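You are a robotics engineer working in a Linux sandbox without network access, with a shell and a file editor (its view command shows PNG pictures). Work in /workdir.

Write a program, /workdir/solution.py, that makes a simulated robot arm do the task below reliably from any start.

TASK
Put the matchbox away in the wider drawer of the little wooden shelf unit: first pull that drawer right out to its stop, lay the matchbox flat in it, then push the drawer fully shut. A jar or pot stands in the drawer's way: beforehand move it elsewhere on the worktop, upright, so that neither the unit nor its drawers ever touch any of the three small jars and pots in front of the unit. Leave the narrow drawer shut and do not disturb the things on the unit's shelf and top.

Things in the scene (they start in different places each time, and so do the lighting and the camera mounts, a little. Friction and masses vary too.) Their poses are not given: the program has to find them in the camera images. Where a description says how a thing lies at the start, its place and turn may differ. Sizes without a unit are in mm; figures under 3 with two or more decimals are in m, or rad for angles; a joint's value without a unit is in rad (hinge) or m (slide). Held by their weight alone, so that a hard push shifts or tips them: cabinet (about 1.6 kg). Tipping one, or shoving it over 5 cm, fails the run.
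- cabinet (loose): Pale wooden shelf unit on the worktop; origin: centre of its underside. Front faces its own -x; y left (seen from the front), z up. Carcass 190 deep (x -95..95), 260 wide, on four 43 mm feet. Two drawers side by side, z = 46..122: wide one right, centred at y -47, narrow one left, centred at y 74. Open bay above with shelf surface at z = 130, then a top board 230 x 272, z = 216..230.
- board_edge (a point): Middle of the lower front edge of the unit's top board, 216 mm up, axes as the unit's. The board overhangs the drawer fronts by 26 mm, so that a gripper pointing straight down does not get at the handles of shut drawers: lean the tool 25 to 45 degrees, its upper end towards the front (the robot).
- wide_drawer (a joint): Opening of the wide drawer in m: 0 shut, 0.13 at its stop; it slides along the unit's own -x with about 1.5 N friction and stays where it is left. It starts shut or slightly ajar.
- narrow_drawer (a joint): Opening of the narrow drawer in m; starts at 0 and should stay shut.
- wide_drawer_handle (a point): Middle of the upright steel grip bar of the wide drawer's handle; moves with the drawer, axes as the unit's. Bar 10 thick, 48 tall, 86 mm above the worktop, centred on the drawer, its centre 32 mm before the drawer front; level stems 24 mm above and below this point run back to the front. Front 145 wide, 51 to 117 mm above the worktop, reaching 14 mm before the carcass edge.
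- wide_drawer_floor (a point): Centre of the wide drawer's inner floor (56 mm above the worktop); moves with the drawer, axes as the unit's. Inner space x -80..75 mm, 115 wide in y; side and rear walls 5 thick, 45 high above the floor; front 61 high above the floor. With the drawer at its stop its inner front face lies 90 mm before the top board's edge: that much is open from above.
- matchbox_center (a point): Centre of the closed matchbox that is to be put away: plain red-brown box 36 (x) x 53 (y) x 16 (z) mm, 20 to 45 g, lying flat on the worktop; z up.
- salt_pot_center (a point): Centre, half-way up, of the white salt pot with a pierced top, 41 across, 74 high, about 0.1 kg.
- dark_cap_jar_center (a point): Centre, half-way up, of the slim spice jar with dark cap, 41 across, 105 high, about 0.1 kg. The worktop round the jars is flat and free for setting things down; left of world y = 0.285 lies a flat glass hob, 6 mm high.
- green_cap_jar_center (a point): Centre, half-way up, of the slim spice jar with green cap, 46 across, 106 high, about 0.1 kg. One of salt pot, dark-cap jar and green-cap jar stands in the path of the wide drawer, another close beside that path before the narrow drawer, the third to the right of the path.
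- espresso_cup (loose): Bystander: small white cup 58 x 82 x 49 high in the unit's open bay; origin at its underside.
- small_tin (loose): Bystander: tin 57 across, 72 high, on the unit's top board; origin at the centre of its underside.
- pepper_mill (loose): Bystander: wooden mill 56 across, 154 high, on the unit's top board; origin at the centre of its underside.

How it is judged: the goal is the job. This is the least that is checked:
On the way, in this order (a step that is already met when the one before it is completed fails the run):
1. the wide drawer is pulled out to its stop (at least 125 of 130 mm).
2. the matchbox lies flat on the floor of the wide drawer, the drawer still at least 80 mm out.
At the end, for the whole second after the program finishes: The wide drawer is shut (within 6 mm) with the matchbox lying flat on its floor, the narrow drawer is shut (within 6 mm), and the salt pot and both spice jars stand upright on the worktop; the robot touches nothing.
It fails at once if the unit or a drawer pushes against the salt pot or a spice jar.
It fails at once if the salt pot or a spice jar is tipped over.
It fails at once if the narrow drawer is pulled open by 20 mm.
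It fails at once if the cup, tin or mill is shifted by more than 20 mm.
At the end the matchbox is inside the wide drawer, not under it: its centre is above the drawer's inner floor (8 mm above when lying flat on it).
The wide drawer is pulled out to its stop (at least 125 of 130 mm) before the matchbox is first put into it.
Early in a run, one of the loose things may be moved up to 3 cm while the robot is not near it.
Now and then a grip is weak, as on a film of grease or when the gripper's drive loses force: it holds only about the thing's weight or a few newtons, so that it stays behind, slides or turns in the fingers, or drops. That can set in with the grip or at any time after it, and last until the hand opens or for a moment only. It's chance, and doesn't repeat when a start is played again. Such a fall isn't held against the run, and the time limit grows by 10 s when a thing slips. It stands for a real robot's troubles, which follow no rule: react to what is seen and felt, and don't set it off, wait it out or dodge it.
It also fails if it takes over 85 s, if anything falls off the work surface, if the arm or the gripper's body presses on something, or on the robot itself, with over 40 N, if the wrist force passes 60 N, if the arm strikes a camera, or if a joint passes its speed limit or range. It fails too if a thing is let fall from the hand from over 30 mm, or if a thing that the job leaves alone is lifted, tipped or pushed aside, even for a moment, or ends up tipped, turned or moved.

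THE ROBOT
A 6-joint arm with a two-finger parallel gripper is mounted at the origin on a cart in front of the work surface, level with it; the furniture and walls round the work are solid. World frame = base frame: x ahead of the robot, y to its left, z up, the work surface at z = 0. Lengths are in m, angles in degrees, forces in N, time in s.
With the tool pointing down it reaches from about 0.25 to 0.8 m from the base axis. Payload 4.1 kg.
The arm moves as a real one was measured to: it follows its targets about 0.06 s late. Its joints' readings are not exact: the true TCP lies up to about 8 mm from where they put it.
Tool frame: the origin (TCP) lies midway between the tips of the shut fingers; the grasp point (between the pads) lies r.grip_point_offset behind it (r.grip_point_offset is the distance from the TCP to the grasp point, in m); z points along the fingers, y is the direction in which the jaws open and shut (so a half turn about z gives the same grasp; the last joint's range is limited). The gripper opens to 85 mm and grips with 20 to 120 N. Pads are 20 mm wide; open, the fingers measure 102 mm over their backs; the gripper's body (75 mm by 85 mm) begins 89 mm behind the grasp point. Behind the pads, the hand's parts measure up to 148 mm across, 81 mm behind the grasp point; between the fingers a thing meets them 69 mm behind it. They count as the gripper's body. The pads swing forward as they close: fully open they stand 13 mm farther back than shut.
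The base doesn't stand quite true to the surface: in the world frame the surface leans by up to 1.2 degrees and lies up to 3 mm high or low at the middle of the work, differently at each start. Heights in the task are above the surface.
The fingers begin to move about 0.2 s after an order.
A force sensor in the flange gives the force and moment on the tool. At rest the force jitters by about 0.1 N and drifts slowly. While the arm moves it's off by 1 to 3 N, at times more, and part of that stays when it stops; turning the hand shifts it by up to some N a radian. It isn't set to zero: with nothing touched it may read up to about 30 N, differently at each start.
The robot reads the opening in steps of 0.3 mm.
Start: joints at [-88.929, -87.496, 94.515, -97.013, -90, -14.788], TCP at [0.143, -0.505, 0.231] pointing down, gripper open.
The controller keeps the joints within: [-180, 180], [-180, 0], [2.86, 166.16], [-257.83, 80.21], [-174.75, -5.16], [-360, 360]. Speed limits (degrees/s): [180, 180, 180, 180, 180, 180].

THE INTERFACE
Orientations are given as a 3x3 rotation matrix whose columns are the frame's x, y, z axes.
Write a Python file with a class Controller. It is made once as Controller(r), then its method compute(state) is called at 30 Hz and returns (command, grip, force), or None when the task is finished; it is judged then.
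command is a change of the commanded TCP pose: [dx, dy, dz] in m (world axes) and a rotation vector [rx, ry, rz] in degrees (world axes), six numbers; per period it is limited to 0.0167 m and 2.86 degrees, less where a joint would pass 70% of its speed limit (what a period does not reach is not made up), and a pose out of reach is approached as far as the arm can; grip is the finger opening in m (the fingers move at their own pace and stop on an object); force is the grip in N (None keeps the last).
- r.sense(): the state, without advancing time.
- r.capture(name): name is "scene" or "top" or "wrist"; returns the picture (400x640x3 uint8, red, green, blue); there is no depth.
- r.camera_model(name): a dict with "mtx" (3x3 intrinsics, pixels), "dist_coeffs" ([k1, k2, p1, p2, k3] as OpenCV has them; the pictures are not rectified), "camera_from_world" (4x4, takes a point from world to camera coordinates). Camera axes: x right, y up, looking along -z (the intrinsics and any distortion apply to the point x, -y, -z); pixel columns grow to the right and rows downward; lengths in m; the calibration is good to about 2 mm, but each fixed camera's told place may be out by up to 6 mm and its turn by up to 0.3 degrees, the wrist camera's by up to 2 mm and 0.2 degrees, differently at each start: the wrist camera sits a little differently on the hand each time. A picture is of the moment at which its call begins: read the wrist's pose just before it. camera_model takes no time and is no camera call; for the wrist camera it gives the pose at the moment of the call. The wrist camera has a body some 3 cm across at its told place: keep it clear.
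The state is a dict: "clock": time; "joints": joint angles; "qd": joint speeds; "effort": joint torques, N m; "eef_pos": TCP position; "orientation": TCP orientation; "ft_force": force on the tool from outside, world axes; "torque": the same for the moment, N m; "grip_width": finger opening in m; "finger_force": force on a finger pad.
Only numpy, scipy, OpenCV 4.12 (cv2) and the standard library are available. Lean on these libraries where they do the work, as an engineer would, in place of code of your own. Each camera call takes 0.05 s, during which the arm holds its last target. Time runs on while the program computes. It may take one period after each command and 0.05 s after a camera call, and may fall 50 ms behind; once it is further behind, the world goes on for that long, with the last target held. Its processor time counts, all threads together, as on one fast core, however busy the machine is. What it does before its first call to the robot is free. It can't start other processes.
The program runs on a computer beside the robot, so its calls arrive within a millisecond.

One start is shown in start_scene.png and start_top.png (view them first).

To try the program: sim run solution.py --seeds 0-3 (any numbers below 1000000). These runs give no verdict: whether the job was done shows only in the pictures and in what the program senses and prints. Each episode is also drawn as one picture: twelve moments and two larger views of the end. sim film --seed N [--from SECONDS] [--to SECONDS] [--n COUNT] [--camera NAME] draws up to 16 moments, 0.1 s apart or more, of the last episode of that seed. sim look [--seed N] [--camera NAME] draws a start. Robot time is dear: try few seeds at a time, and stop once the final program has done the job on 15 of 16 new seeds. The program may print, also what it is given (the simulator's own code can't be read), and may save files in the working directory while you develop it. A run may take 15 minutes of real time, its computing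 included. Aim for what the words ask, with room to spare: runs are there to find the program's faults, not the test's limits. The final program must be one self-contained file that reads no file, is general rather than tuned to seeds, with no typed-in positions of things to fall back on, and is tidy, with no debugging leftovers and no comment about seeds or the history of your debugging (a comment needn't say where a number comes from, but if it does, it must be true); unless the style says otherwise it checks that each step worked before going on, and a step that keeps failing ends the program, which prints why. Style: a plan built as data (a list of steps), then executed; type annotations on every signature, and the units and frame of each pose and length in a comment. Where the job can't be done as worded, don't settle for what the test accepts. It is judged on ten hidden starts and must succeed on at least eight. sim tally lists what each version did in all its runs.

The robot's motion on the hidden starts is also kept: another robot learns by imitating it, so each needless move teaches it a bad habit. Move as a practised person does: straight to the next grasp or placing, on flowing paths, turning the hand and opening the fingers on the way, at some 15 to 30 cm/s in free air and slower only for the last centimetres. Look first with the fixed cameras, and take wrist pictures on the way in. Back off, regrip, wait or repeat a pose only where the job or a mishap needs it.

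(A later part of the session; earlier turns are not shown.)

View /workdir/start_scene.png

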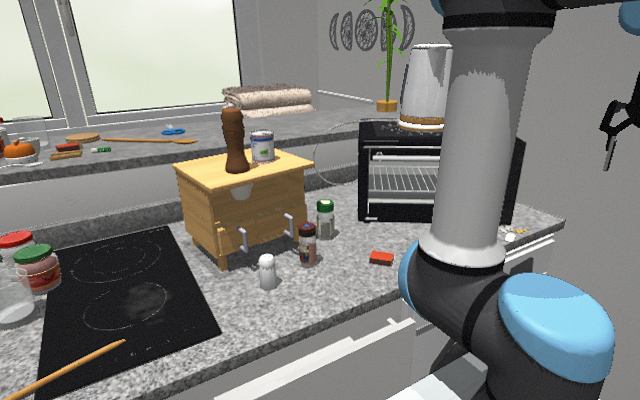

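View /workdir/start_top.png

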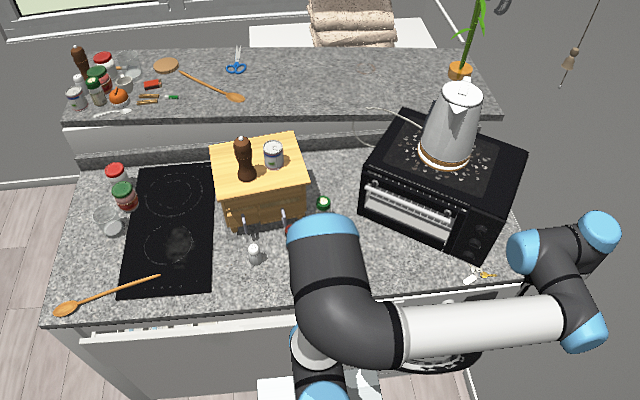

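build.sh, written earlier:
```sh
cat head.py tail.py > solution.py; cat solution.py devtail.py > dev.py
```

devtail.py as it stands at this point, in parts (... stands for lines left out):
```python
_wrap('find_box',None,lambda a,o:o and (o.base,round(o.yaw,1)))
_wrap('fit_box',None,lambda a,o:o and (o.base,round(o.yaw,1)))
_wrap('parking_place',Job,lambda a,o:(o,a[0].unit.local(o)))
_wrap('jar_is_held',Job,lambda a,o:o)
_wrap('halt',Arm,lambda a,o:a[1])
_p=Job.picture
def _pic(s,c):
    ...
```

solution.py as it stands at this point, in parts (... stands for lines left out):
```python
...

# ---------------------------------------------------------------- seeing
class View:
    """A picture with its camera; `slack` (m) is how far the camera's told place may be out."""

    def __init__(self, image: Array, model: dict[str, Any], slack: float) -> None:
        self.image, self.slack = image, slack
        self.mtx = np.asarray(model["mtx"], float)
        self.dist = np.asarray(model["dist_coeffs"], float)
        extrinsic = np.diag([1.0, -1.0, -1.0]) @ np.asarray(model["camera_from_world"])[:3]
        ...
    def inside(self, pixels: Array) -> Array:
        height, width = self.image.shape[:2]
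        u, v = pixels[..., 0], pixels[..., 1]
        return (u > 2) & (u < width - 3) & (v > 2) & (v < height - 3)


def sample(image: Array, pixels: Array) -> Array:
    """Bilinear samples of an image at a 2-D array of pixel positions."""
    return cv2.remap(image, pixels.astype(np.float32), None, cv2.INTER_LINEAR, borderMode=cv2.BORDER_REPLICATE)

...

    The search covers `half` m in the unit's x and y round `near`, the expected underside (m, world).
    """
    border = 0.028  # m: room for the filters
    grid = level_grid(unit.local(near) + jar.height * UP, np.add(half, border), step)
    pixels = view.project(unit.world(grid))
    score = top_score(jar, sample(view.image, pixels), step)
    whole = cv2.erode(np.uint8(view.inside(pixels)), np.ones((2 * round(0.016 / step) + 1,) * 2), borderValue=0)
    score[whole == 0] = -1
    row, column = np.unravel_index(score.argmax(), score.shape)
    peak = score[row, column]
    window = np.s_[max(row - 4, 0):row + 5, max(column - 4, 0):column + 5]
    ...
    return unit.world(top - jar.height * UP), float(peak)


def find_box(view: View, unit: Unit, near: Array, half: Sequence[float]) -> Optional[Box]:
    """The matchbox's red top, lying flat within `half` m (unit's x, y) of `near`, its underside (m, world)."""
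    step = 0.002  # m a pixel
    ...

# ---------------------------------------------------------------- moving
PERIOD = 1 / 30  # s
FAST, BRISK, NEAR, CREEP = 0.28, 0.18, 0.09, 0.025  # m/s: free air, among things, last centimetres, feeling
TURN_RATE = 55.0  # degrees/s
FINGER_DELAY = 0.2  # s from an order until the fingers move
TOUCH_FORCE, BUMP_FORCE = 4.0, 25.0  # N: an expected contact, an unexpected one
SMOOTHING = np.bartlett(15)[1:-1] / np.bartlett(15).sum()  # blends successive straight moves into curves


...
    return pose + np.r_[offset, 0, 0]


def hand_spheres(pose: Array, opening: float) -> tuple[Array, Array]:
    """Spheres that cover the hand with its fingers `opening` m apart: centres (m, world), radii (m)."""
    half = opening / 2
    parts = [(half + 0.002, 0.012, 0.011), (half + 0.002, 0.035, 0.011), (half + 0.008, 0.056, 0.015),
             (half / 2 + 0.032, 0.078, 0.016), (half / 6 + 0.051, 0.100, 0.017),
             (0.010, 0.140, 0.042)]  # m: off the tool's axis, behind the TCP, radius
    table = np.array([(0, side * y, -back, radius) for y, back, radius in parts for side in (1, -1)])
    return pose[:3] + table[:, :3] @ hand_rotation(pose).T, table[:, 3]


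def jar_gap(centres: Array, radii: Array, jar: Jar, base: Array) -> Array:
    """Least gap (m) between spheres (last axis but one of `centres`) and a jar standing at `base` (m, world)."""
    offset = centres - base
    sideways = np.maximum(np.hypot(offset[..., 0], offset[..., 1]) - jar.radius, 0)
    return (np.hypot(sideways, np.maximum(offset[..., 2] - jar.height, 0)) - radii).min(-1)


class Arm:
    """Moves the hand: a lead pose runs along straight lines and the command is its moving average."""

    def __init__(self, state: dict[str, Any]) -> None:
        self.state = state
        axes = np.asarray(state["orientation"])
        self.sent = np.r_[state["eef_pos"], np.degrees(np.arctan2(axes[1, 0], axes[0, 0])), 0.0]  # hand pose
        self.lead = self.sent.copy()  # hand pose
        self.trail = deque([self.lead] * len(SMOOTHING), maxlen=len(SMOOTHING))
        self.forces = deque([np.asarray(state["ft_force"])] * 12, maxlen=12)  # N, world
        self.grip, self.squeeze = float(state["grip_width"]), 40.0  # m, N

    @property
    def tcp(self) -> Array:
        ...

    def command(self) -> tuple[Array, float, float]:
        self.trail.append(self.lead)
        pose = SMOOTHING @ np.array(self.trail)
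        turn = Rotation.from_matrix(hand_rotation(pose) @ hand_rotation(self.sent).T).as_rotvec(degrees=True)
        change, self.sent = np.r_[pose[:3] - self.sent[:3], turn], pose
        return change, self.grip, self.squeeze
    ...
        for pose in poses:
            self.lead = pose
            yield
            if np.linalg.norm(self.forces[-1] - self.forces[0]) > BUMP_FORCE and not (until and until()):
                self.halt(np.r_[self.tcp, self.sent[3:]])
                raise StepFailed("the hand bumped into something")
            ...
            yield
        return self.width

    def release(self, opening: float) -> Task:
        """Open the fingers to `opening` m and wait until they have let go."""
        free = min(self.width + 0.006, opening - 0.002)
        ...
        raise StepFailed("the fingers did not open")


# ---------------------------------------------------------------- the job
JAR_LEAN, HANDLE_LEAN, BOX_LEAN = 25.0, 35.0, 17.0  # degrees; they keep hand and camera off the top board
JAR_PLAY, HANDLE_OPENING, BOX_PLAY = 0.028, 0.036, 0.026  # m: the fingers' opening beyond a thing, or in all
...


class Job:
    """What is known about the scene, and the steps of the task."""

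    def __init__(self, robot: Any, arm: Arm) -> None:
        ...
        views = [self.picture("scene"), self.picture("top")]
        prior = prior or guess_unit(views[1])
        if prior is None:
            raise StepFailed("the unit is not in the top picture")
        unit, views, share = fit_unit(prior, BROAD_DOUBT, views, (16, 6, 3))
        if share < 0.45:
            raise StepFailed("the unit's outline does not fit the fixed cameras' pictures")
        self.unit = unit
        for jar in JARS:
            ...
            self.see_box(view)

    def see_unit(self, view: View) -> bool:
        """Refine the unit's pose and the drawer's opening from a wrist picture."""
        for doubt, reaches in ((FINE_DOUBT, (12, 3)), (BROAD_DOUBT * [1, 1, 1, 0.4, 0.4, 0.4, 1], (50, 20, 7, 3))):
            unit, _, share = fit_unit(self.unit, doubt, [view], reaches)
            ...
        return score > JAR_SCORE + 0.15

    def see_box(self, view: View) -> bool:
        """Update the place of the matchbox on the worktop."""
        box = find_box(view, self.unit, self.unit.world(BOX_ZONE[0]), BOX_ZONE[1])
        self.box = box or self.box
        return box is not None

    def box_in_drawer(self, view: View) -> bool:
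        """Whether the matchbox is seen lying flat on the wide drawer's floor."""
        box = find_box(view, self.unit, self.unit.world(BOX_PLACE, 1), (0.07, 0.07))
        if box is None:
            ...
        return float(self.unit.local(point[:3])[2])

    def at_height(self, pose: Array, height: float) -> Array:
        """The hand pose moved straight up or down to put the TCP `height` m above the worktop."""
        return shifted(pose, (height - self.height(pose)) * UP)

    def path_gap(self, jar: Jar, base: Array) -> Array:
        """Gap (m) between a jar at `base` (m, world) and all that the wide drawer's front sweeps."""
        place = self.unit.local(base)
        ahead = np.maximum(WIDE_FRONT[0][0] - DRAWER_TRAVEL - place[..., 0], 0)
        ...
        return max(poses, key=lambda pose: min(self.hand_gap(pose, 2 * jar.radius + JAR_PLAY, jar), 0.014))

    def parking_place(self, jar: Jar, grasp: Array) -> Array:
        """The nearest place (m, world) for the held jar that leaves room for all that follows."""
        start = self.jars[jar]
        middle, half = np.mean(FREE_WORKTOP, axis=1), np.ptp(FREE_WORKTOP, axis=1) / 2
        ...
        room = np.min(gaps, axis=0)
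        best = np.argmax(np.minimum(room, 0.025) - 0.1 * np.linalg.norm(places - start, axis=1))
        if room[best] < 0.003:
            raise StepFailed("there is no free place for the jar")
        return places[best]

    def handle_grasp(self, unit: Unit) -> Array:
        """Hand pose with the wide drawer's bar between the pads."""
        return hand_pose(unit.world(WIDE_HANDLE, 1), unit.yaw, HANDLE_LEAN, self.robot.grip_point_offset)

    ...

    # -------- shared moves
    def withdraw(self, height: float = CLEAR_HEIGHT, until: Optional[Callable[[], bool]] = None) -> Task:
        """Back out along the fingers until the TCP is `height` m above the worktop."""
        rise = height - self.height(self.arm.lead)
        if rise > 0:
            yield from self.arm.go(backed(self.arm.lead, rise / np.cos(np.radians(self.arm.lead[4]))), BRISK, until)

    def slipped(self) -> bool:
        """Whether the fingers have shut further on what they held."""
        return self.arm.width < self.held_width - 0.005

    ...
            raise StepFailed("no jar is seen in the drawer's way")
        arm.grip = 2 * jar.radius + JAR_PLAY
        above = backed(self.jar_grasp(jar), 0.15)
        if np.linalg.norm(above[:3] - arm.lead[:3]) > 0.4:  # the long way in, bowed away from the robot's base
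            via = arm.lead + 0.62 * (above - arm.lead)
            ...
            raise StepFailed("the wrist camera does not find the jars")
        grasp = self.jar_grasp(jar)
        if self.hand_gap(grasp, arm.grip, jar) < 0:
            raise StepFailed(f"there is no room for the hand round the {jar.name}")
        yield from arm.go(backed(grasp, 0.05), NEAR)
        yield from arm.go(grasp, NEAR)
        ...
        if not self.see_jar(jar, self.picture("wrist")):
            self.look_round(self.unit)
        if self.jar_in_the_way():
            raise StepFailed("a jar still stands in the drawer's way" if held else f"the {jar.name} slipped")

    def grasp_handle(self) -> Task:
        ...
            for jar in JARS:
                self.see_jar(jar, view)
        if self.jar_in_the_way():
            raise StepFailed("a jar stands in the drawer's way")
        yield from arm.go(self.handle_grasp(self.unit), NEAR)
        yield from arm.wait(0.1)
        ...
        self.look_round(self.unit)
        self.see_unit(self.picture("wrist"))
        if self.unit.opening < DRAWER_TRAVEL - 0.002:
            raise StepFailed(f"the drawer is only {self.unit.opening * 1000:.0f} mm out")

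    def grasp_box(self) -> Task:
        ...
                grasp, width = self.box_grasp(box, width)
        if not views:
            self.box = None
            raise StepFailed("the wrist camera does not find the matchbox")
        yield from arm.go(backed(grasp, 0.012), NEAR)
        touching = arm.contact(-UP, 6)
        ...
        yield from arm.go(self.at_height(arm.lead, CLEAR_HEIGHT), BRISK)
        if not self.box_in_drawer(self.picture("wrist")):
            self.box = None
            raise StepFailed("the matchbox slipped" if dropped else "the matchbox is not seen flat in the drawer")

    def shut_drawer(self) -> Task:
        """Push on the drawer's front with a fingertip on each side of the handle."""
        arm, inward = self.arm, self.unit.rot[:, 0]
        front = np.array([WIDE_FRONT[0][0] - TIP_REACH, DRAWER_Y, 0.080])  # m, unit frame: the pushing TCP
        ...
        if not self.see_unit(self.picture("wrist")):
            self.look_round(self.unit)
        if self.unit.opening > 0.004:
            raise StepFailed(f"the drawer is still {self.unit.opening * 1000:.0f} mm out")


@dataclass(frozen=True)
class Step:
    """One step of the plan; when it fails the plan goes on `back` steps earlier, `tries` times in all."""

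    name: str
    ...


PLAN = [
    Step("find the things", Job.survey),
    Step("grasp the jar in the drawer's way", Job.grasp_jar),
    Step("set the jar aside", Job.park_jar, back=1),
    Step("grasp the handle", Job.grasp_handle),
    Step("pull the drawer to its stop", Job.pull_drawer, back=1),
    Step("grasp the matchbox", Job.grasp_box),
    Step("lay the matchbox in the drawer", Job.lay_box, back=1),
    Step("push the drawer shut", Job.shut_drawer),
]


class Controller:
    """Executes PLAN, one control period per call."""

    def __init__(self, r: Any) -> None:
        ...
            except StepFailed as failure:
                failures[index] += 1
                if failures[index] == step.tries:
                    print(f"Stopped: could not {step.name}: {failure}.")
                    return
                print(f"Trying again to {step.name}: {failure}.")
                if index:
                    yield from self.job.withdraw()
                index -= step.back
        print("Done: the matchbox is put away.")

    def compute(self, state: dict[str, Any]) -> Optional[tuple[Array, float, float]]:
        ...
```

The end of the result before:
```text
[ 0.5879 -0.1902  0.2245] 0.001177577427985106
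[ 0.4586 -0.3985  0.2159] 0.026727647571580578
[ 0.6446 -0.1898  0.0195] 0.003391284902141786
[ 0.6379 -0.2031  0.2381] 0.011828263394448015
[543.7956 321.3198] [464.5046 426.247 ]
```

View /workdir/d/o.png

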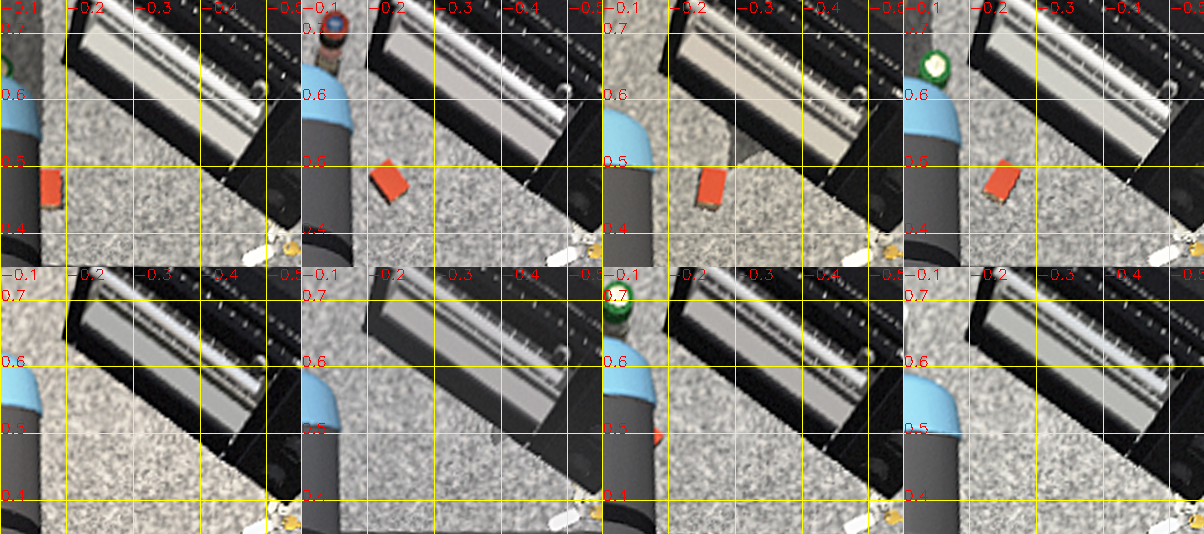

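```bash
cd /workdir; python3 - <<'E'
h=open('head.py').read()
def rep(s,a,b):
    assert s.count(a)==1,(s.count(a),a); return s.replace(a,b)
h=rep(h,'''    """A picture with its camera; `slack` (m) is how far the camera's told place may be out."""

    def __init__(self, image: Array, model: dict[str, Any], slack: float) -> None:
        self.image, self.slack = image, slack
''','''    """A picture with its camera."""

    def __init__(self, image: Array, model: dict[str, Any], on_wrist: bool) -> None:
        self.image = image
        self.slack = 0.0001 if on_wrist else 0.005  # m: doubt in the camera's place; grasps go by the wrist's
        self.clear_rows = 300 if on_wrist else len(image)  # below these the hand fills a wrist picture
''')
h=rep(h,'''        return (u > 2) & (u < width - 3) & (v > 2) & (v < height - 3)
''','''        return (u > 2) & (u < width - 3) & (v > 2) & (v < height - 3)

    def clear(self, pixels: Array) -> Array:
        return self.inside(pixels) & (pixels[..., 1] < self.clear_rows)
''')
h=rep(h,'''    whole = cv2.erode(np.uint8(view.inside(pixels)), np.ones((2 * round(0.016 / step) + 1,) * 2), borderValue=0)
    score[whole == 0] = -1
''','''    whole = cv2.erode(np.uint8(view.clear(pixels)), np.ones((2 * round(0.016 / step) + 1,) * 2), borderValue=0)
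    score[whole == 0] = -1
''')
h=rep(h,"    border = 0.028  # m: room for the filters","    border = 0.02  # m: room for the filters")
h=rep(h,'''def find_box(view''','''def slide_in_hand(before: View, after: View, top: Array, size: float) -> Optional[float]:
    """How far (m) a held top has sunk from the wrist camera between two pictures; None if it has strayed.

    `top` is its centre (m, world) at the first picture, `size` (m) the half width of the patch compared.
    """
    distance = np.linalg.norm(top - before.eye)
    centre, per_metre = tuple(before.project(top)), before.mtx[0, 0] / distance
    first, second = (cv2.cvtColor(view.image, cv2.COLOR_RGB2GRAY) for view in (before, after))
    width, stray = 2 * round(size * per_metre), round(0.008 * per_metre)
    patch = cv2.getRectSubPix(first, (width, width), centre)
    sinks = np.arange(0, 0.025, 0.003)  # m
    scores = []
    for sink in sinks:
        window = round((width + 2 * stray) * distance / (distance + sink))
        enlarged = cv2.resize(cv2.getRectSubPix(second, (window, window), centre), (width + 2 * stray,) * 2)
        scores.append(cv2.matchTemplate(enlarged, patch, cv2.TM_CCOEFF_NORMED).max())
    return float(sinks[np.argmax(scores)]) if max(scores) > 0.6 else None


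def find_box(view''')
open('head.py','w').write(h)

t=open('tail.py').read()
a=t.index('def hand_spheres');b=t.index('class Arm:')
t=t[:a]+'''def hand_spheres(pose: Array, opening: float) -> tuple[Array, Array]:
    """Spheres that cover hand and camera, the fingers `opening` m apart: centres (m, world), radii (m)."""
    half = opening / 2
    pairs = [(half + 0.002, 0.012, 0.011), (half + 0.002, 0.035, 0.011), (half + 0.008, 0.056, 0.015),
             (half / 2 + 0.032, 0.078, 0.016), (half / 6 + 0.051, 0.100, 0.017)]  # m: tool y, behind the TCP, radius
    table = np.array([(0, side * y, -back, radius) for y, back, radius in pairs for side in (1, -1)]
                     + [(0, 0, -0.135, 0.046), (0, 0, -0.19, 0.046), (0.07, 0, -0.189, 0.02)])  # m, tool frame
    return pose[:3] + table[:, :3] @ hand_rotation(pose).T, table[:, 3]


def jar_gap(centres: Array, radii: Array, jar: Jar, base: Array) -> Array:
    """Least gap (m) between spheres (last axis but one of `centres`) and a jar standing at `base` (m, world)."""
    offset = centres - base
    sideways = np.maximum(np.hypot(offset[..., 0], offset[..., 1]) - jar.radius, 0)
    return (np.hypot(sideways, np.maximum(offset[..., 2] - jar.height, 0)) - radii).min(-1)


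def block_gap(centres: Array, radii: Array, ranges: Sequence[Sequence[float]]) -> Array:
    """Least gap (m) between spheres and a block given as (x, y, z) ranges in the same frame."""
    low, high = np.transpose(ranges)
    return (np.linalg.norm(centres - np.clip(centres, low, high), axis=-1) - radii).min(-1)


'''+t[b:]
t=rep(t,"0.28, 0.18, 0.09, 0.025","0.28, 0.18, 0.09, 0.02")
t=rep(t,"TOUCH_FORCE, BUMP_FORCE = 4.0, 25.0  # N: an expected contact, an unexpected one\n","TOUCH_FORCE, PRESS_FORCE, BUMP_FORCE = 3.0, 7.0, 25.0  # N: contact felt creeping, at speed, unexpectedly\nGIVE = 0.0005  # m/s per N: how readily the hand yields sideways while it pulls the drawer\n")
t=rep(t,'''40.0  # m, N
''','''30.0  # m, N
        self.free_force = self.forces[-1]  # N, world: the reading just before the fingers last shut
        self.soft_axes = np.zeros((0, 3))  # world directions in which the hand yields to force
        self.yielded = np.zeros(3)  # m, world
''')
t=rep(t,'''        pose = SMOOTHING @ np.array(self.trail)
''','''        self.yielded += GIVE * PERIOD * (self.soft_axes @ (self.forces[-1] - self.free_force)) @ self.soft_axes
        pose = shifted(SMOOTHING @ np.array(self.trail), self.yielded)
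''')
a=t.index('    def halt(');b=t.index('    def go(')
t=t[:a]+'''    def halt(self) -> None:
        """Drop the rest of the move and hold the hand, stiff, where it is."""
        self.lead = np.r_[self.tcp, self.sent[3:]]
        self.trail.extend([self.lead] * len(SMOOTHING))
        self.soft_axes, self.yielded = np.zeros((0, 3)), np.zeros(3)

    def steady_force(self) -> Array:
        """The force reading (N, world) over the last few periods."""
        return np.mean(list(self.forces)[-6:], axis=0)

    def contact(self, direction: Array, force: float) -> Callable[[], bool]:
        """A test for whether something resists a move along `direction` (world) by `force` N more than now."""
        rest = self.steady_force()
        return lambda: float((rest - self.forces[-1]) @ direction) > force

    def _run(self, poses: Sequence[Array], until: Optional[Callable[[], bool]]) -> Task:
        for pose in poses:
            self.lead = pose
            yield
            if until and until():
                self.halt()
                return True
            if self.grip > 0 and np.linalg.norm(self.forces[-1] - self.forces[-4]) > BUMP_FORCE:
                self.halt()
                raise StepFailed("the hand bumped into something")
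        return False

'''+t[b:]
a=t.index('    def feel(');b=t.index('    def release(')
t=t[:a]+'''    def feel(self, pose: Array, direction: Array, speed: float, before: float, beyond: float,
             abort: Callable[[], bool] = bool) -> Task:
        """Go to a pose at which a contact is expected, moving along `direction` (world).

        The hand creeps from `before` m short of it to at most `beyond` m past it, and halts at
        the contact, or as soon as `abort` holds. True if it felt the contact.
        """
        short = shifted(pose, -before * direction)
        if (short - self.lead)[:3] @ direction > 0:
            pressed = self.contact(direction, PRESS_FORCE)
            yield from self.go(short, speed, lambda: pressed() or abort())
        touched = self.contact(direction, TOUCH_FORCE)

        def ended() -> bool:
            return touched() or abort()

        if not (abort() or (yield from self.go(shifted(pose, beyond * direction), CREEP, ended))):
            yield from self.wait(0.3, ended)
        self.halt()
        return touched() and not abort()

    def close(self) -> Task:
        """Shut the fingers; the result is the opening (m) at which they stop."""
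        self.grip = 0.0
        yield from self.wait(FINGER_DELAY)
        self.free_force = self.steady_force()
        yield from self.wait(2 * PERIOD)
        widths = deque([np.inf], maxlen=3)
        for _ in range(45):
            widths.append(self.width)
            if len(widths) == 3 and np.ptp(widths) < 0.0005:
                break
            yield
        return self.width

'''+t[b:]
t=t[:t.index('# ---------------------------------------------------------------- the job')]
open('mid.py','w').write(t)
E
cat > tail.py <<'E'
# ---------------------------------------------------------------- the job
JAR_LEAN, HANDLE_LEAN, BOX_LEANS = 25.0, 35.0, (24.0, 32.0)  # degrees; they keep hand and camera off the top board
JAR_PLAY, BOX_PLAY = 0.028, 0.026  # m: how much wider than a thing the fingers open
HANDLE_OPENING = 0.036  # m
TIP_REACH = 0.008  # m: how far the leaning fingertips reach ahead of the TCP towards a drawer front
CLEAR_HEIGHT = 0.145  # m above the worktop: the TCP passes over jars and drawer fronts
JAR_LIFT = 0.022  # m
BOX_GRIP_HEIGHT = 0.006  # m: TCP above the matchbox's underside
BOX_PLACE = np.array([-0.030, DRAWER_Y, DRAWER_FLOOR])  # m, unit frame, drawer shut: where the matchbox goes
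JAR_ZONE = (np.array([-0.20, -0.05, 0.0]), (0.12, 0.20))  # m, unit frame: centre and half sizes of the search
BOX_ZONE = (np.array([-0.25, -0.15, 0.0]), (0.22, 0.36))  # m, unit frame: likewise
FIXED_JAR_SCORE, WRIST_JAR_SCORE = 0.35, 0.5  # least scores of a jar's top that count as seen
# Doubt in the unit's params (m, degrees): when it is hardly known, may have been moved, is well known.
BROAD_DOUBT = np.array([0.03, 0.03, 0.004, 5.0, 0.7, 0.7, 0.02])
MOVED_DOUBT = np.array([0.03, 0.03, 0.004, 3.0, 0.25, 0.25, 0.02])
FINE_DOUBT = np.array([0.008, 0.008, 0.005, 0.3, 0.25, 0.25, 0.008])
DRAWER_DOUBT = np.array([0.002, 0.002, 0.0005, 0.2, 0.1, 0.1, 0.03])  # only the opening is unsure
# The kitchen's fixed furniture, as measured in the fixed cameras' pictures.
FREE_WORKTOP = ((0.395, 0.56), (-0.20, 0.24))  # m, world x and y: well inside the worktop's edge and the hob
OVEN_CORNER, OVEN_YAW = np.array([0.643, -0.19, 0.0]), -35.0  # m and degrees, world: its front left corner
OVEN_PARTS = (((0.0, 0.32), (-0.41, 0.0), (0.0, 0.26)),
              ((-0.055, 0.0), (-0.31, -0.02), (0.205, 0.24)))  # m from that corner, in its axes: body, handle


class Job:
    """What is known about the scene, and the steps of the task."""

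    def __init__(self, robot: Any, arm: Arm) -> None:
        self.robot, self.arm = robot, arm
        self.unit: Unit
        self.jars: dict[Jar, Array] = {}  # centres of their undersides, m, world
        self.moved_jar: Optional[Jar] = None
        self.box: Optional[Box] = None  # on the worktop
        self.held_width = 0.0  # m: finger opening on the thing last grasped

    # -------- looking
    def picture(self, camera: str) -> View:
        model = self.robot.camera_model(camera)
        return View(self.robot.capture(camera), model, camera == "wrist")

    def look_round(self, doubt: Optional[Array] = None) -> list[View]:
        """Fit the unit to new pictures from the fixed cameras, from scratch if no `doubt` is given."""
        views = [self.picture("scene"), self.picture("top")]
        prior = guess_unit(views[1]) if doubt is None else self.unit
        if prior is None:
            raise StepFailed("the unit is not in the top picture")
        unit, views, share = fit_unit(prior, BROAD_DOUBT if doubt is None else doubt, views, (16, 6, 3))
        if share < 0.4:
            raise StepFailed("the unit's outline does not fit the fixed cameras' pictures")
        self.unit = unit
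        return views

    def spot_jars(self, views: list[View]) -> None:
        """Place each jar by the fixed view that shows it best."""
        for jar in JARS:
            sightings = [find_jar(jar, view, self.unit, self.unit.world(JAR_ZONE[0]), JAR_ZONE[1], 0.002) for view in views]
            base, score = max(sightings, key=lambda sighting: sighting[1])
            if score > FIXED_JAR_SCORE:
                self.jars[jar] = base

    def see_unit(self, view: View) -> bool:
        """Refine the unit's pose and the drawer's opening from a wrist picture."""
        unit, _, share = fit_unit(self.unit, FINE_DOUBT, [view], (12, 3))
        if share > 0.65:
            self.unit = unit
        return share > 0.65

    def track_unit(self) -> View:
        """Take a wrist picture of the unit; if it is not where it was, find it again with the fixed cameras."""
        view = self.picture("wrist")
        if not self.see_unit(view):
            self.look_round(MOVED_DOUBT)
            if not self.see_unit(view):
                raise StepFailed("the wrist camera does not find the unit")
        return view

    def see_jar(self, jar: Jar, view: View) -> bool:
        """Update a jar's place from a wrist picture: near where it was, or else anywhere before the unit."""
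        searches = [(self.unit.world(JAR_ZONE[0]), JAR_ZONE[1], 0.002)]
        if jar in self.jars:
            near = self.unit.world(self.unit.local(self.jars[jar]) * [1, 1, 0])
            if not view.clear(view.project(level_grid(near + jar.height * UP, (0.018, 0.018), 0.036))).all():
                return False
            searches.insert(0, (near, (0.045, 0.045), 0.0015))
        for search in searches:
            base, score = find_jar(jar, view, self.unit, *search)
            if score > WRIST_JAR_SCORE:
                self.jars[jar] = base
                return True
        return False

    def see_box(self, view: View) -> bool:
        """Update the place of the matchbox on the worktop."""
        box = find_box(view, self.unit, self.unit.world(BOX_ZONE[0]), BOX_ZONE[1])
        self.box = box or self.box
        return box is not None

    def box_in_drawer(self, view: View) -> bool:
        """Whether the matchbox is seen lying flat on the wide drawer's floor."""
        box = find_box(view, self.unit, self.unit.world(BOX_PLACE, 1), (0.09, 0.07))
        if box is None:
            return False
        place = self.unit.local(box.base) + [self.unit.opening, 0, 0]
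        return bool(place[0] > WIDE_TRAY[0][0] + 0.012 and abs(place[1] - DRAWER_Y) < 0.045)

    # -------- room
    def height(self, pose: Array) -> float:
        """Height (m) of a hand pose's TCP above the worktop."""
        return float(self.unit.local(pose[:3])[2])

    def at_height(self, pose: Array, height: float) -> Array:
        """The hand pose moved straight up or down to put the TCP `height` m above the worktop."""
        return shifted(pose, (height - self.height(pose)) * UP)

    def gaps(self, centres: Array, radii: Array, ignore: Optional[Jar] = None) -> Array:
        """Gaps (m) between spheres (m, world) and each obstacle, the obstacles along the first axis."""
        gaps = [jar_gap(centres, radii, jar, base) for jar, base in self.jars.items() if jar is not ignore]
        local = self.unit.local(centres)
        parts = [*WOOD_PARTS, (handle_block(WIDE_HANDLE), 1), (handle_block(NARROW_HANDLE), 0)]
        gaps.append(np.min([block_gap(local + [slides * self.unit.opening, 0, 0], radii, ranges)
                            for ranges, slides in parts], axis=0))
        local = (centres - OVEN_CORNER) @ np.array([heading(OVEN_YAW), heading(OVEN_YAW + 90), UP]).T
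        gaps.append(np.min([block_gap(local, radii, ranges) for ranges in OVEN_PARTS], axis=0))
        return np.array(gaps)

    def grasp_gap(self, pose: Array, opening: float, ignore: Optional[Jar] = None) -> float:
        """Least gap (m) round the hand at a grasp pose, on the way in along the fingers, and straight above."""
        centres, radii = hand_spheres(pose, opening)
        ways = np.array([0.03, 0.06, 0.09, 0.12])[:, None, None] * [-hand_rotation(pose)[:, 2], UP]
        offsets = np.vstack([np.zeros(3), *ways])
        return float(self.gaps(centres + offsets[:, None], radii, ignore).min())

    def path_gap(self, jar: Jar, base: Array) -> Array:
        """Gap (m) between a jar at `base` (m, world) and all that the wide drawer's front sweeps."""
        place = self.unit.local(base)
        ahead = np.maximum(WIDE_FRONT[0][0] - DRAWER_TRAVEL - place[..., 0], 0)
        beside = np.maximum(abs(place[..., 1] - DRAWER_Y) - np.ptp(WIDE_FRONT[1]) / 2, 0)
        return np.hypot(ahead, beside) - jar.radius

    def standing_gaps(self, jar: Jar, places: Array) -> Array:
        """Room (m) that a jar at `places` (m, world) leaves the drawer, the hand at its handle, and the matchbox."""
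        centres, radii = hand_spheres(self.handle_grasp(self.unit.opened(0)), HANDLE_OPENING)
        pulls = np.linspace(0.05, DRAWER_TRAVEL + 0.03, 7)[:, None, None] * self.unit.rot[:, 0]
        swept = (centres - pulls).reshape(-1, 3), np.tile(radii, len(pulls))
        gaps = [self.path_gap(jar, places), jar_gap(*swept, jar, places[..., None, :])]
        if self.box:
            gaps.append(np.linalg.norm(places - self.box.base, axis=-1) - 0.09)
        return np.array(gaps)

    # -------- choosing
    def jar_in_the_way(self) -> Optional[Jar]:
        """The jar that must be moved next, if any."""
        if self.moved_jar and self.standing_gaps(self.moved_jar, self.jars[self.moved_jar]).min() < 0.005:
            return self.moved_jar
        blocking = [jar for jar, base in self.jars.items() if self.path_gap(jar, base) < 0.001]
        return min(blocking, key=lambda jar: abs(self.unit.local(self.jars[jar])[1] - DRAWER_Y), default=None)

    def jar_grasp(self, jar: Optional[Jar]) -> Array:
        """Hand pose on a jar, turned only as far as its neighbours ask; for None, over the drawer's path."""
        if jar is None:
            return hand_pose(self.unit.world(WIDE_HANDLE - [DRAWER_TRAVEL / 2, 0, 0]), self.unit.yaw, JAR_LEAN)
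        point = self.jars[jar] + jar.grip_height * UP
        best, widest = None, -np.inf
        for turn in (0, 10, -10, 20, -20):  # degrees
            pose = hand_pose(point, self.unit.yaw + turn, JAR_LEAN, self.robot.grip_point_offset)
            gap = self.grasp_gap(pose, 2 * jar.radius + JAR_PLAY, jar)
            if gap > 0.01:
                return pose
            if gap > widest + 0.002:
                best, widest = pose, gap
        return best

    def parking_place(self, jar: Jar, grasp: Array) -> Array:
        """The nearest place (m, world) for the held jar that leaves room for all that follows."""
        start = self.jars[jar]
        middle, half = np.mean(FREE_WORKTOP, axis=1), np.ptp(FREE_WORKTOP, axis=1) / 2
        places = self.unit.local(level_grid(np.r_[middle, 0], half, 0.011).reshape(-1, 3))
        places = self.unit.world(places * [1, 1, 0])
        standing = self.standing_gaps(jar, places) - 0.01
        free = standing.min(0) > 0
        places, standing = places[free], standing[:, free]
        moves = np.linspace(0.2, 1, 5)[:, None, None] * (places - start)
        centres, radii = hand_spheres(grasp, 2 * jar.radius + JAR_PLAY)
        centres, radii = np.vstack([centres, start + 0.08 * UP]), np.r_[radii, jar.radius]
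        passing = self.gaps(moves[:, :, None] + centres, radii, jar).min(1)
        cost = np.maximum(0.025 - np.vstack([standing, passing]), 0).sum(0) + 0.1 * np.linalg.norm(places - start, axis=1)
        cost[passing.min(0) < 0.002] = np.inf
        if not np.isfinite(cost).any():
            raise StepFailed("there is no free place for the jar")
        return places[cost.argmin()]

    def handle_grasp(self, unit: Unit) -> Array:
        """Hand pose with the wide drawer's bar between the pads."""
        return hand_pose(unit.world(WIDE_HANDLE, 1), unit.yaw, HANDLE_LEAN, self.robot.grip_point_offset)

    def box_grasp(self, box: Box, usual: float) -> tuple[Array, float]:
        """Hand pose on the matchbox, with room and near the heading `usual`, and the box's size (m) between the pads."""
        options = []
        for quarter, lean in product(range(4), BOX_LEANS):
            turn = (box.yaw + 90 * quarter - self.unit.yaw + 180) % 360 - 180
            if abs(turn) < 100:
                size = float(BOX_SIZE[1 - quarter % 2])
                pose = hand_pose(box.base + BOX_GRIP_HEIGHT * UP, self.unit.yaw + turn, lean)
                crowding = max(0.02 - self.grasp_gap(pose, size + BOX_PLAY), 0)
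                options.append((abs(pose[3] - usual) + 45 * (quarter % 2) + lean + 6000 * crowding, pose, size))
        return min(options, key=lambda option: option[0])[1:]

    # -------- shared moves
    def withdraw(self, height: float = CLEAR_HEIGHT) -> Task:
        """Back out along the fingers until the TCP is `height` m above the worktop."""
        rise = height - self.height(self.arm.lead)
        if rise > 0:
            yield from self.arm.go(backed(self.arm.lead, rise / np.cos(np.radians(self.arm.lead[4]))), BRISK)

    def take(self, name: str, size: float, tolerance: float) -> Task:
        """Shut the fingers on a thing `size` m wide, and check that they stop within `tolerance` m of that."""
        opening = self.arm.grip
        self.held_width = yield from self.arm.close()
        if abs(self.held_width - size) > tolerance:
            yield from self.arm.release(opening)
            raise StepFailed(f"the fingers stopped at {self.held_width * 1000:.0f} mm, not on the {name}")

    def slipped(self) -> bool:
        """Whether the fingers have shut further on what they held."""
        return self.arm.width < self.held_width - 0.005

    # -------- the steps
    def survey(self) -> Task:
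        views = self.look_round()
        self.spot_jars(views)
        for view in views:
            self.see_box(view)
        yield

    def grasp_jar(self) -> Task:
        arm, jar = self.arm, self.jar_in_the_way()
        above = backed(self.jar_grasp(jar), 0.15)
        if np.linalg.norm(above[:3] - arm.lead[:3]) > 0.4:  # the long way in, bowed away from the robot's base
            via = arm.lead + 0.62 * (above - arm.lead)
            yield from arm.go(shifted(via, 0.1 * via[:3] * [1, 1, 0] + 0.02 * UP), FAST)
            yield from arm.go(arm.lead + 0.45 * (above - arm.lead), FAST)
            self.see_box(self.picture("wrist"))
        yield from arm.go(above, FAST)
        for distance in (0.115, 0.08):  # m from the grasp
            yield from arm.go(backed(self.jar_grasp(jar), distance), BRISK)
            view = self.track_unit()
            seen = [each for each in JARS if self.see_jar(each, view)]
            jar = self.jar_in_the_way()
            if jar:
                arm.grip = 2 * jar.radius + JAR_PLAY
        if jar not in seen:
            raise StepFailed("the wrist camera does not find the jar in the drawer's way")
        grasp = self.jar_grasp(jar)
        if self.grasp_gap(grasp, arm.grip, jar) < -0.003:
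            raise StepFailed(f"there is no room for the hand round the {jar.name}")
        yield from arm.go(backed(grasp, 0.06), NEAR)
        yield from arm.go(grasp, NEAR)
        yield from arm.wait(0.15)
        yield from self.take(jar.name, 2 * jar.radius - 0.003, 0.009)
        self.moved_jar = jar

    def park_jar(self) -> Task:
        """Carry the jar low over the worktop; if it slips, stand it down where it is."""
        arm, jar = self.arm, self.moved_jar
        grasp, base, reference = arm.lead, self.jars[jar], self.picture("wrist")
        start = shifted(grasp, JAR_LIFT * UP)
        end = shifted(start, self.parking_place(jar, grasp) - base)
        yield from arm.go(start, NEAR)
        yield from arm.wait(0.1)
        for part in (0.1, 0.55, 1.0):
            sunk = None  # m
            if not (yield from arm.go(start + part * (end - start), BRISK, self.slipped)):
                sunk = slide_in_hand(reference, self.picture("wrist"), base + jar.height * UP, 0.6 * jar.radius)
            held = sunk is not None and sunk < 0.008
            if not held:
                arm.halt()
                break
        down = self.at_height(arm.lead, self.height(grasp) + (sunk or 0))
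        yield from arm.feel(down, -UP, 0.06, 0.005 if held else JAR_LIFT, 0.005)
        self.jars[jar] = base + arm.tcp - grasp[:3]
        yield from arm.release(2 * jar.radius + JAR_PLAY)
        yield from self.withdraw(max(CLEAR_HEIGHT, jar.height + 0.045))
        if not self.see_jar(jar, self.picture("wrist")):
            self.spot_jars(self.look_round(DRAWER_DOUBT))
        if self.jar_in_the_way():
            raise StepFailed("a jar still stands in the drawer's way" if held else f"the {jar.name} slipped")

    def grasp_handle(self) -> Task:
        arm = self.arm
        yield from arm.go(backed(self.handle_grasp(self.unit), 0.095), FAST)
        arm.grip = HANDLE_OPENING
        for distance, speed in ((0.06, BRISK), (0.04, NEAR)):  # m from the grasp
            yield from arm.go(backed(self.handle_grasp(self.unit), distance), speed)
            view = self.track_unit()
        for jar in JARS:
            self.see_jar(jar, view)
        if any(self.path_gap(jar, base) < -0.002 for jar, base in self.jars.items()):
            raise StepFailed("a jar stands in the drawer's way")
        yield from arm.go(self.handle_grasp(self.unit), NEAR)
        yield from arm.wait(0.15)
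        yield from self.take("handle", 2 * BAR_RADIUS, 0.005)

    def pull_drawer(self) -> Task:
        """Pull until the stop is felt; if it is not, measure the opening in pictures."""
        arm, outward = self.arm, -self.unit.rot[:, 0]
        start, first = arm.lead, self.unit.opening
        arm.soft_axes = self.unit.rot[:, 1:].T
        felt = yield from arm.feel(shifted(start, (DRAWER_TRAVEL - first) * outward), outward, 0.12, 0.007, 0.005, self.slipped)
        opening = first + float((arm.tcp - start[:3]) @ outward) - (0.02 if self.slipped() else 0)
        at_stop = felt and opening > DRAWER_TRAVEL - 0.003
        self.unit = self.unit.opened(DRAWER_TRAVEL if at_stop else np.clip(opening, 0, DRAWER_TRAVEL))
        yield from arm.release(HANDLE_OPENING)
        yield from self.withdraw()
        if not at_stop:
            self.look_round(DRAWER_DOUBT)
        self.see_unit(self.picture("wrist"))
        if not at_stop and self.unit.opening < DRAWER_TRAVEL - 0.002:
            raise StepFailed(f"the drawer is only {self.unit.opening * 1000:.0f} mm out")

    def search_box(self) -> Task:
        """Find the matchbox from where the hand is, or else from higher up before the unit."""
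        for vantage in (None, BOX_ZONE[0] + 0.25 * UP):  # m, unit frame
            if vantage is not None:
                yield from self.arm.go(hand_pose(self.unit.world(vantage), self.unit.yaw, BOX_LEANS[0]), FAST)
                yield from self.arm.wait(0.5)
            if self.see_box(self.picture("wrist")) or any(map(self.see_box, self.look_round(DRAWER_DOUBT))):
                return
        raise StepFailed("the matchbox is not seen lying flat")

    def grasp_box(self) -> Task:
        arm = self.arm
        if self.box is None:
            yield from self.search_box()
        grasp, size = self.box_grasp(self.box, self.unit.yaw)
        arm.grip = size + BOX_PLAY
        yield from arm.go(self.at_height(backed(grasp, 0.125), CLEAR_HEIGHT), FAST)
        views = []
        for distance in (0.09, 0.05):  # m from the grasp
            yield from arm.go(backed(grasp, distance), BRISK)
            view = self.picture("wrist")
            rough = find_box(view, self.unit, self.box.base, (0.09, 0.09))
            box = rough and fit_box(rough, views + [view], self.unit)
            if box:
                views.append(view)
                self.box = box
                grasp, size = self.box_grasp(box, grasp[3])
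                arm.grip = size + BOX_PLAY
        if not views:
            self.box = None
            raise StepFailed("the wrist camera does not find the matchbox")
        if self.grasp_gap(grasp, arm.grip) < 0:
            raise StepFailed("there is no room for the hand round the matchbox")
        yield from arm.go(backed(grasp, 0.03), NEAR)
        yield from arm.go(backed(grasp, 0.008), NEAR)
        pressed = arm.contact(-UP, PRESS_FORCE)
        if (yield from arm.go(grasp, 0.05, pressed)) or (yield from arm.wait(0.2, pressed)):
            yield from arm.go(shifted(arm.lead, 0.006 * UP), NEAR)  # the pads swing forward as they shut
        yield from self.take("matchbox", size, 0.005)

    def lay_box(self) -> Task:
        arm = self.arm
        laid = hand_pose(self.unit.world(BOX_PLACE + BOX_GRIP_HEIGHT * UP, 1), self.unit.yaw, arm.lead[4])
        start, over = self.at_height(arm.lead, CLEAR_HEIGHT), self.at_height(laid, CLEAR_HEIGHT)
        room = self.gaps(self.box.base[None] + 0.09 * UP, np.array([0.05]))[:-1].min()  # m: to jars and unit
        bend = np.clip(room, 0, 0.05) / max(np.linalg.norm((over - start)[:3]), 0.2)
        route = [(self.at_height(start, 0.07), BRISK), (start + bend * (over - start), FAST),
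                 (shifted(start + 0.6 * (over - start), 0.012 * UP), FAST), (over, FAST),
                 (self.at_height(laid, 0.105), BRISK)]
        self.box = None
        for pose, speed in route:
            if (yield from arm.go(pose, speed, self.slipped)):
                break
        else:
            yield from arm.go(self.at_height(laid, 0.09), NEAR, self.slipped)
            yield from arm.feel(laid, -UP, NEAR, 0.005, 0.004, self.slipped)
        dropped = self.slipped()
        yield from arm.release(self.held_width + 0.014)
        yield from arm.go(self.at_height(arm.lead, CLEAR_HEIGHT), BRISK)
        if not dropped and self.box_in_drawer(self.picture("wrist")):
            return
        yield from arm.wait(0.4)
        if not any(self.box_in_drawer(self.picture(camera)) for camera in ("wrist", "top")):
            raise StepFailed("the matchbox slipped" if dropped else "the matchbox is not seen flat in the drawer")

    def shut_drawer(self) -> Task:
        """Push on the drawer's front with a fingertip on each side of the handle."""
        arm, inward = self.arm, self.unit.rot[:, 0]
        front = np.array([WIDE_FRONT[0][0] - TIP_REACH, DRAWER_Y, 0.080])  # m, unit frame: the pushing TCP
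        touch = hand_pose(self.unit.world(front, 1), self.unit.yaw, HANDLE_LEAN)
        shut = shifted(touch, self.unit.opening * inward)
        arm.grip = HANDLE_OPENING
        if self.height(arm.lead) > WIDE_FRONT[2][1] and self.unit.opening > 0.03:
            yield from arm.go(self.at_height(shifted(touch, -0.022 * inward), CLEAR_HEIGHT - 0.005), BRISK)
        yield from arm.go(shifted(touch, -0.02 * inward + 0.008 * UP), BRISK)
        yield from arm.go(touch, 0.06)
        yield from arm.feel(shut, inward, 0.14, 0.007, 0.005)
        self.unit = self.unit.opened(max(float((shut[:3] - arm.tcp) @ inward), 0.0))
        yield from arm.go(backed(shifted(arm.lead, -0.015 * inward), 0.07), BRISK)
        yield from arm.wait(0.4)
        self.track_unit()
        if self.unit.opening > 0.003:
            raise StepFailed(f"the drawer is still {self.unit.opening * 1000:.0f} mm out")


@dataclass(frozen=True)
class Step:
    """One step of the plan; when it fails the plan goes on `back` steps earlier, `tries` times in all."""

    name: str
    action: Callable[[Job], Task]
    back: int = 0
    tries: int = 3


PLAN = [
    Step("find the things", Job.survey),
    Step("grasp the jar in the drawer's way", Job.grasp_jar),
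    Step("set the jar aside", Job.park_jar, back=1),
    Step("grasp the handle", Job.grasp_handle),
    Step("pull the drawer to its stop", Job.pull_drawer, back=1),
    Step("grasp the matchbox", Job.grasp_box),
    Step("lay the matchbox in the drawer", Job.lay_box, back=1),
    Step("push the drawer shut", Job.shut_drawer),
]


class Controller:
    """Executes PLAN, one control period per call."""

    def __init__(self, r: Any) -> None:
        self.arm = Arm(r.sense())
        self.job = Job(r, self.arm)
        self.task = self.execute(PLAN)

    def execute(self, plan: list[Step]) -> Task:
        index, failures = 0, [0] * len(plan)
        while index < len(plan):
            step = plan[index]
            try:
                yield from step.action(self.job)
                index += 1
            except StepFailed as failure:
                failures[index] += 1
                if failures[index] == step.tries or self.arm.grip == 0:  # a full hand cannot start afresh
                    print(f"Stopped: could not {step.name}: {failure}.")
                    return
                print(f"Trying again to {step.name}: {failure}.")
                if index:
                    yield from self.job.withdraw()
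                index -= step.back
        print("Done: the matchbox is put away.")

    def compute(self, state: dict[str, Any]) -> Optional[tuple[Array, float, float]]:
        self.arm.update(state)
        try:
            next(self.task)
        except StopIteration:
            return None
        return self.arm.command()
E
python3 - <<'E'
t=open('/workdir/mid.py').read()
t=t.replace('''class Arm:''','''def handle_block(handle: Array) -> Array:
    """(x, y, z) ranges (m, unit frame) round a handle, from the middle of its bar."""
    height = BAR_HALF_HEIGHT + BAR_RADIUS
    return handle[:, None] + [[-BAR_RADIUS, STEM_LENGTH], [-BAR_RADIUS, BAR_RADIUS], [-height, height]]


class Arm:''')
t=t.replace("if self.grip > 0 and np.linalg.norm","if np.linalg.norm")
t=t.replace("TOUCH_FORCE, PRESS_FORCE, BUMP_FORCE = 3.0, 7.0, 25.0","TOUCH_FORCE, PRESS_FORCE, BUMP_FORCE = 3.0, 7.0, 35.0")
open('/workdir/mid.py','w').write(t)
d=open('/workdir/devtail.py').read()
d=d.replace("_wrap('jar_is_held',Job,lambda a,o:o)","_wrap('slide_in_hand',None,lambda a,o:o)\n_wrap('box_grasp',Job,lambda a,o:o)\n_wrap('grasp_gap',Job,lambda a,o:(a[1][3:],round(o,4)))").replace("_wrap('halt',Arm,lambda a,o:a[1])","_wrap('halt',Arm,lambda a,o:a[0].lead)")
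open('/workdir/devtail.py','w').write(d)
E
echo 'cat head.py mid.py tail.py > solution.py; cat solution.py devtail.py > dev.py' > build.sh; sh build.sh; sim run dev.py --seeds 1-3
```

```text
seed 1: ran (23.87 s, 0.05 s of it while the program computed)
  peaks (forces smoothed over 0.04 s; joint_speed as a share of its limit): {'wrist_N': 8.48, 'joint_speed': 0.33}
  printed:
    Done: the matchbox is put away.
    key 287884
seed 2: ran (23.07 s, 0.05 s of it while the program computed)
  peaks (forces smoothed over 0.04 s; joint_speed as a share of its limit): {'wrist_N': 12.16, 'joint_speed': 0.38}
  printed:
    Done: the matchbox is put away.
    key 253833
seed 3: ran (23.82 s)
  peaks (forces smoothed over 0.04 s; joint_speed as a share of its limit): {'wrist_N': 11.85, 'joint_speed': 0.35}
  printed:
    Done: the matchbox is put away.
    key 265517
seed 1 drawn, picture: /workdir/pics/film_15_1.png
seed 2 drawn, picture: /workdir/pics/film_15_2.png
seed 3 drawn, picture: /workdir/pics/film_15_3.png
3 run
```

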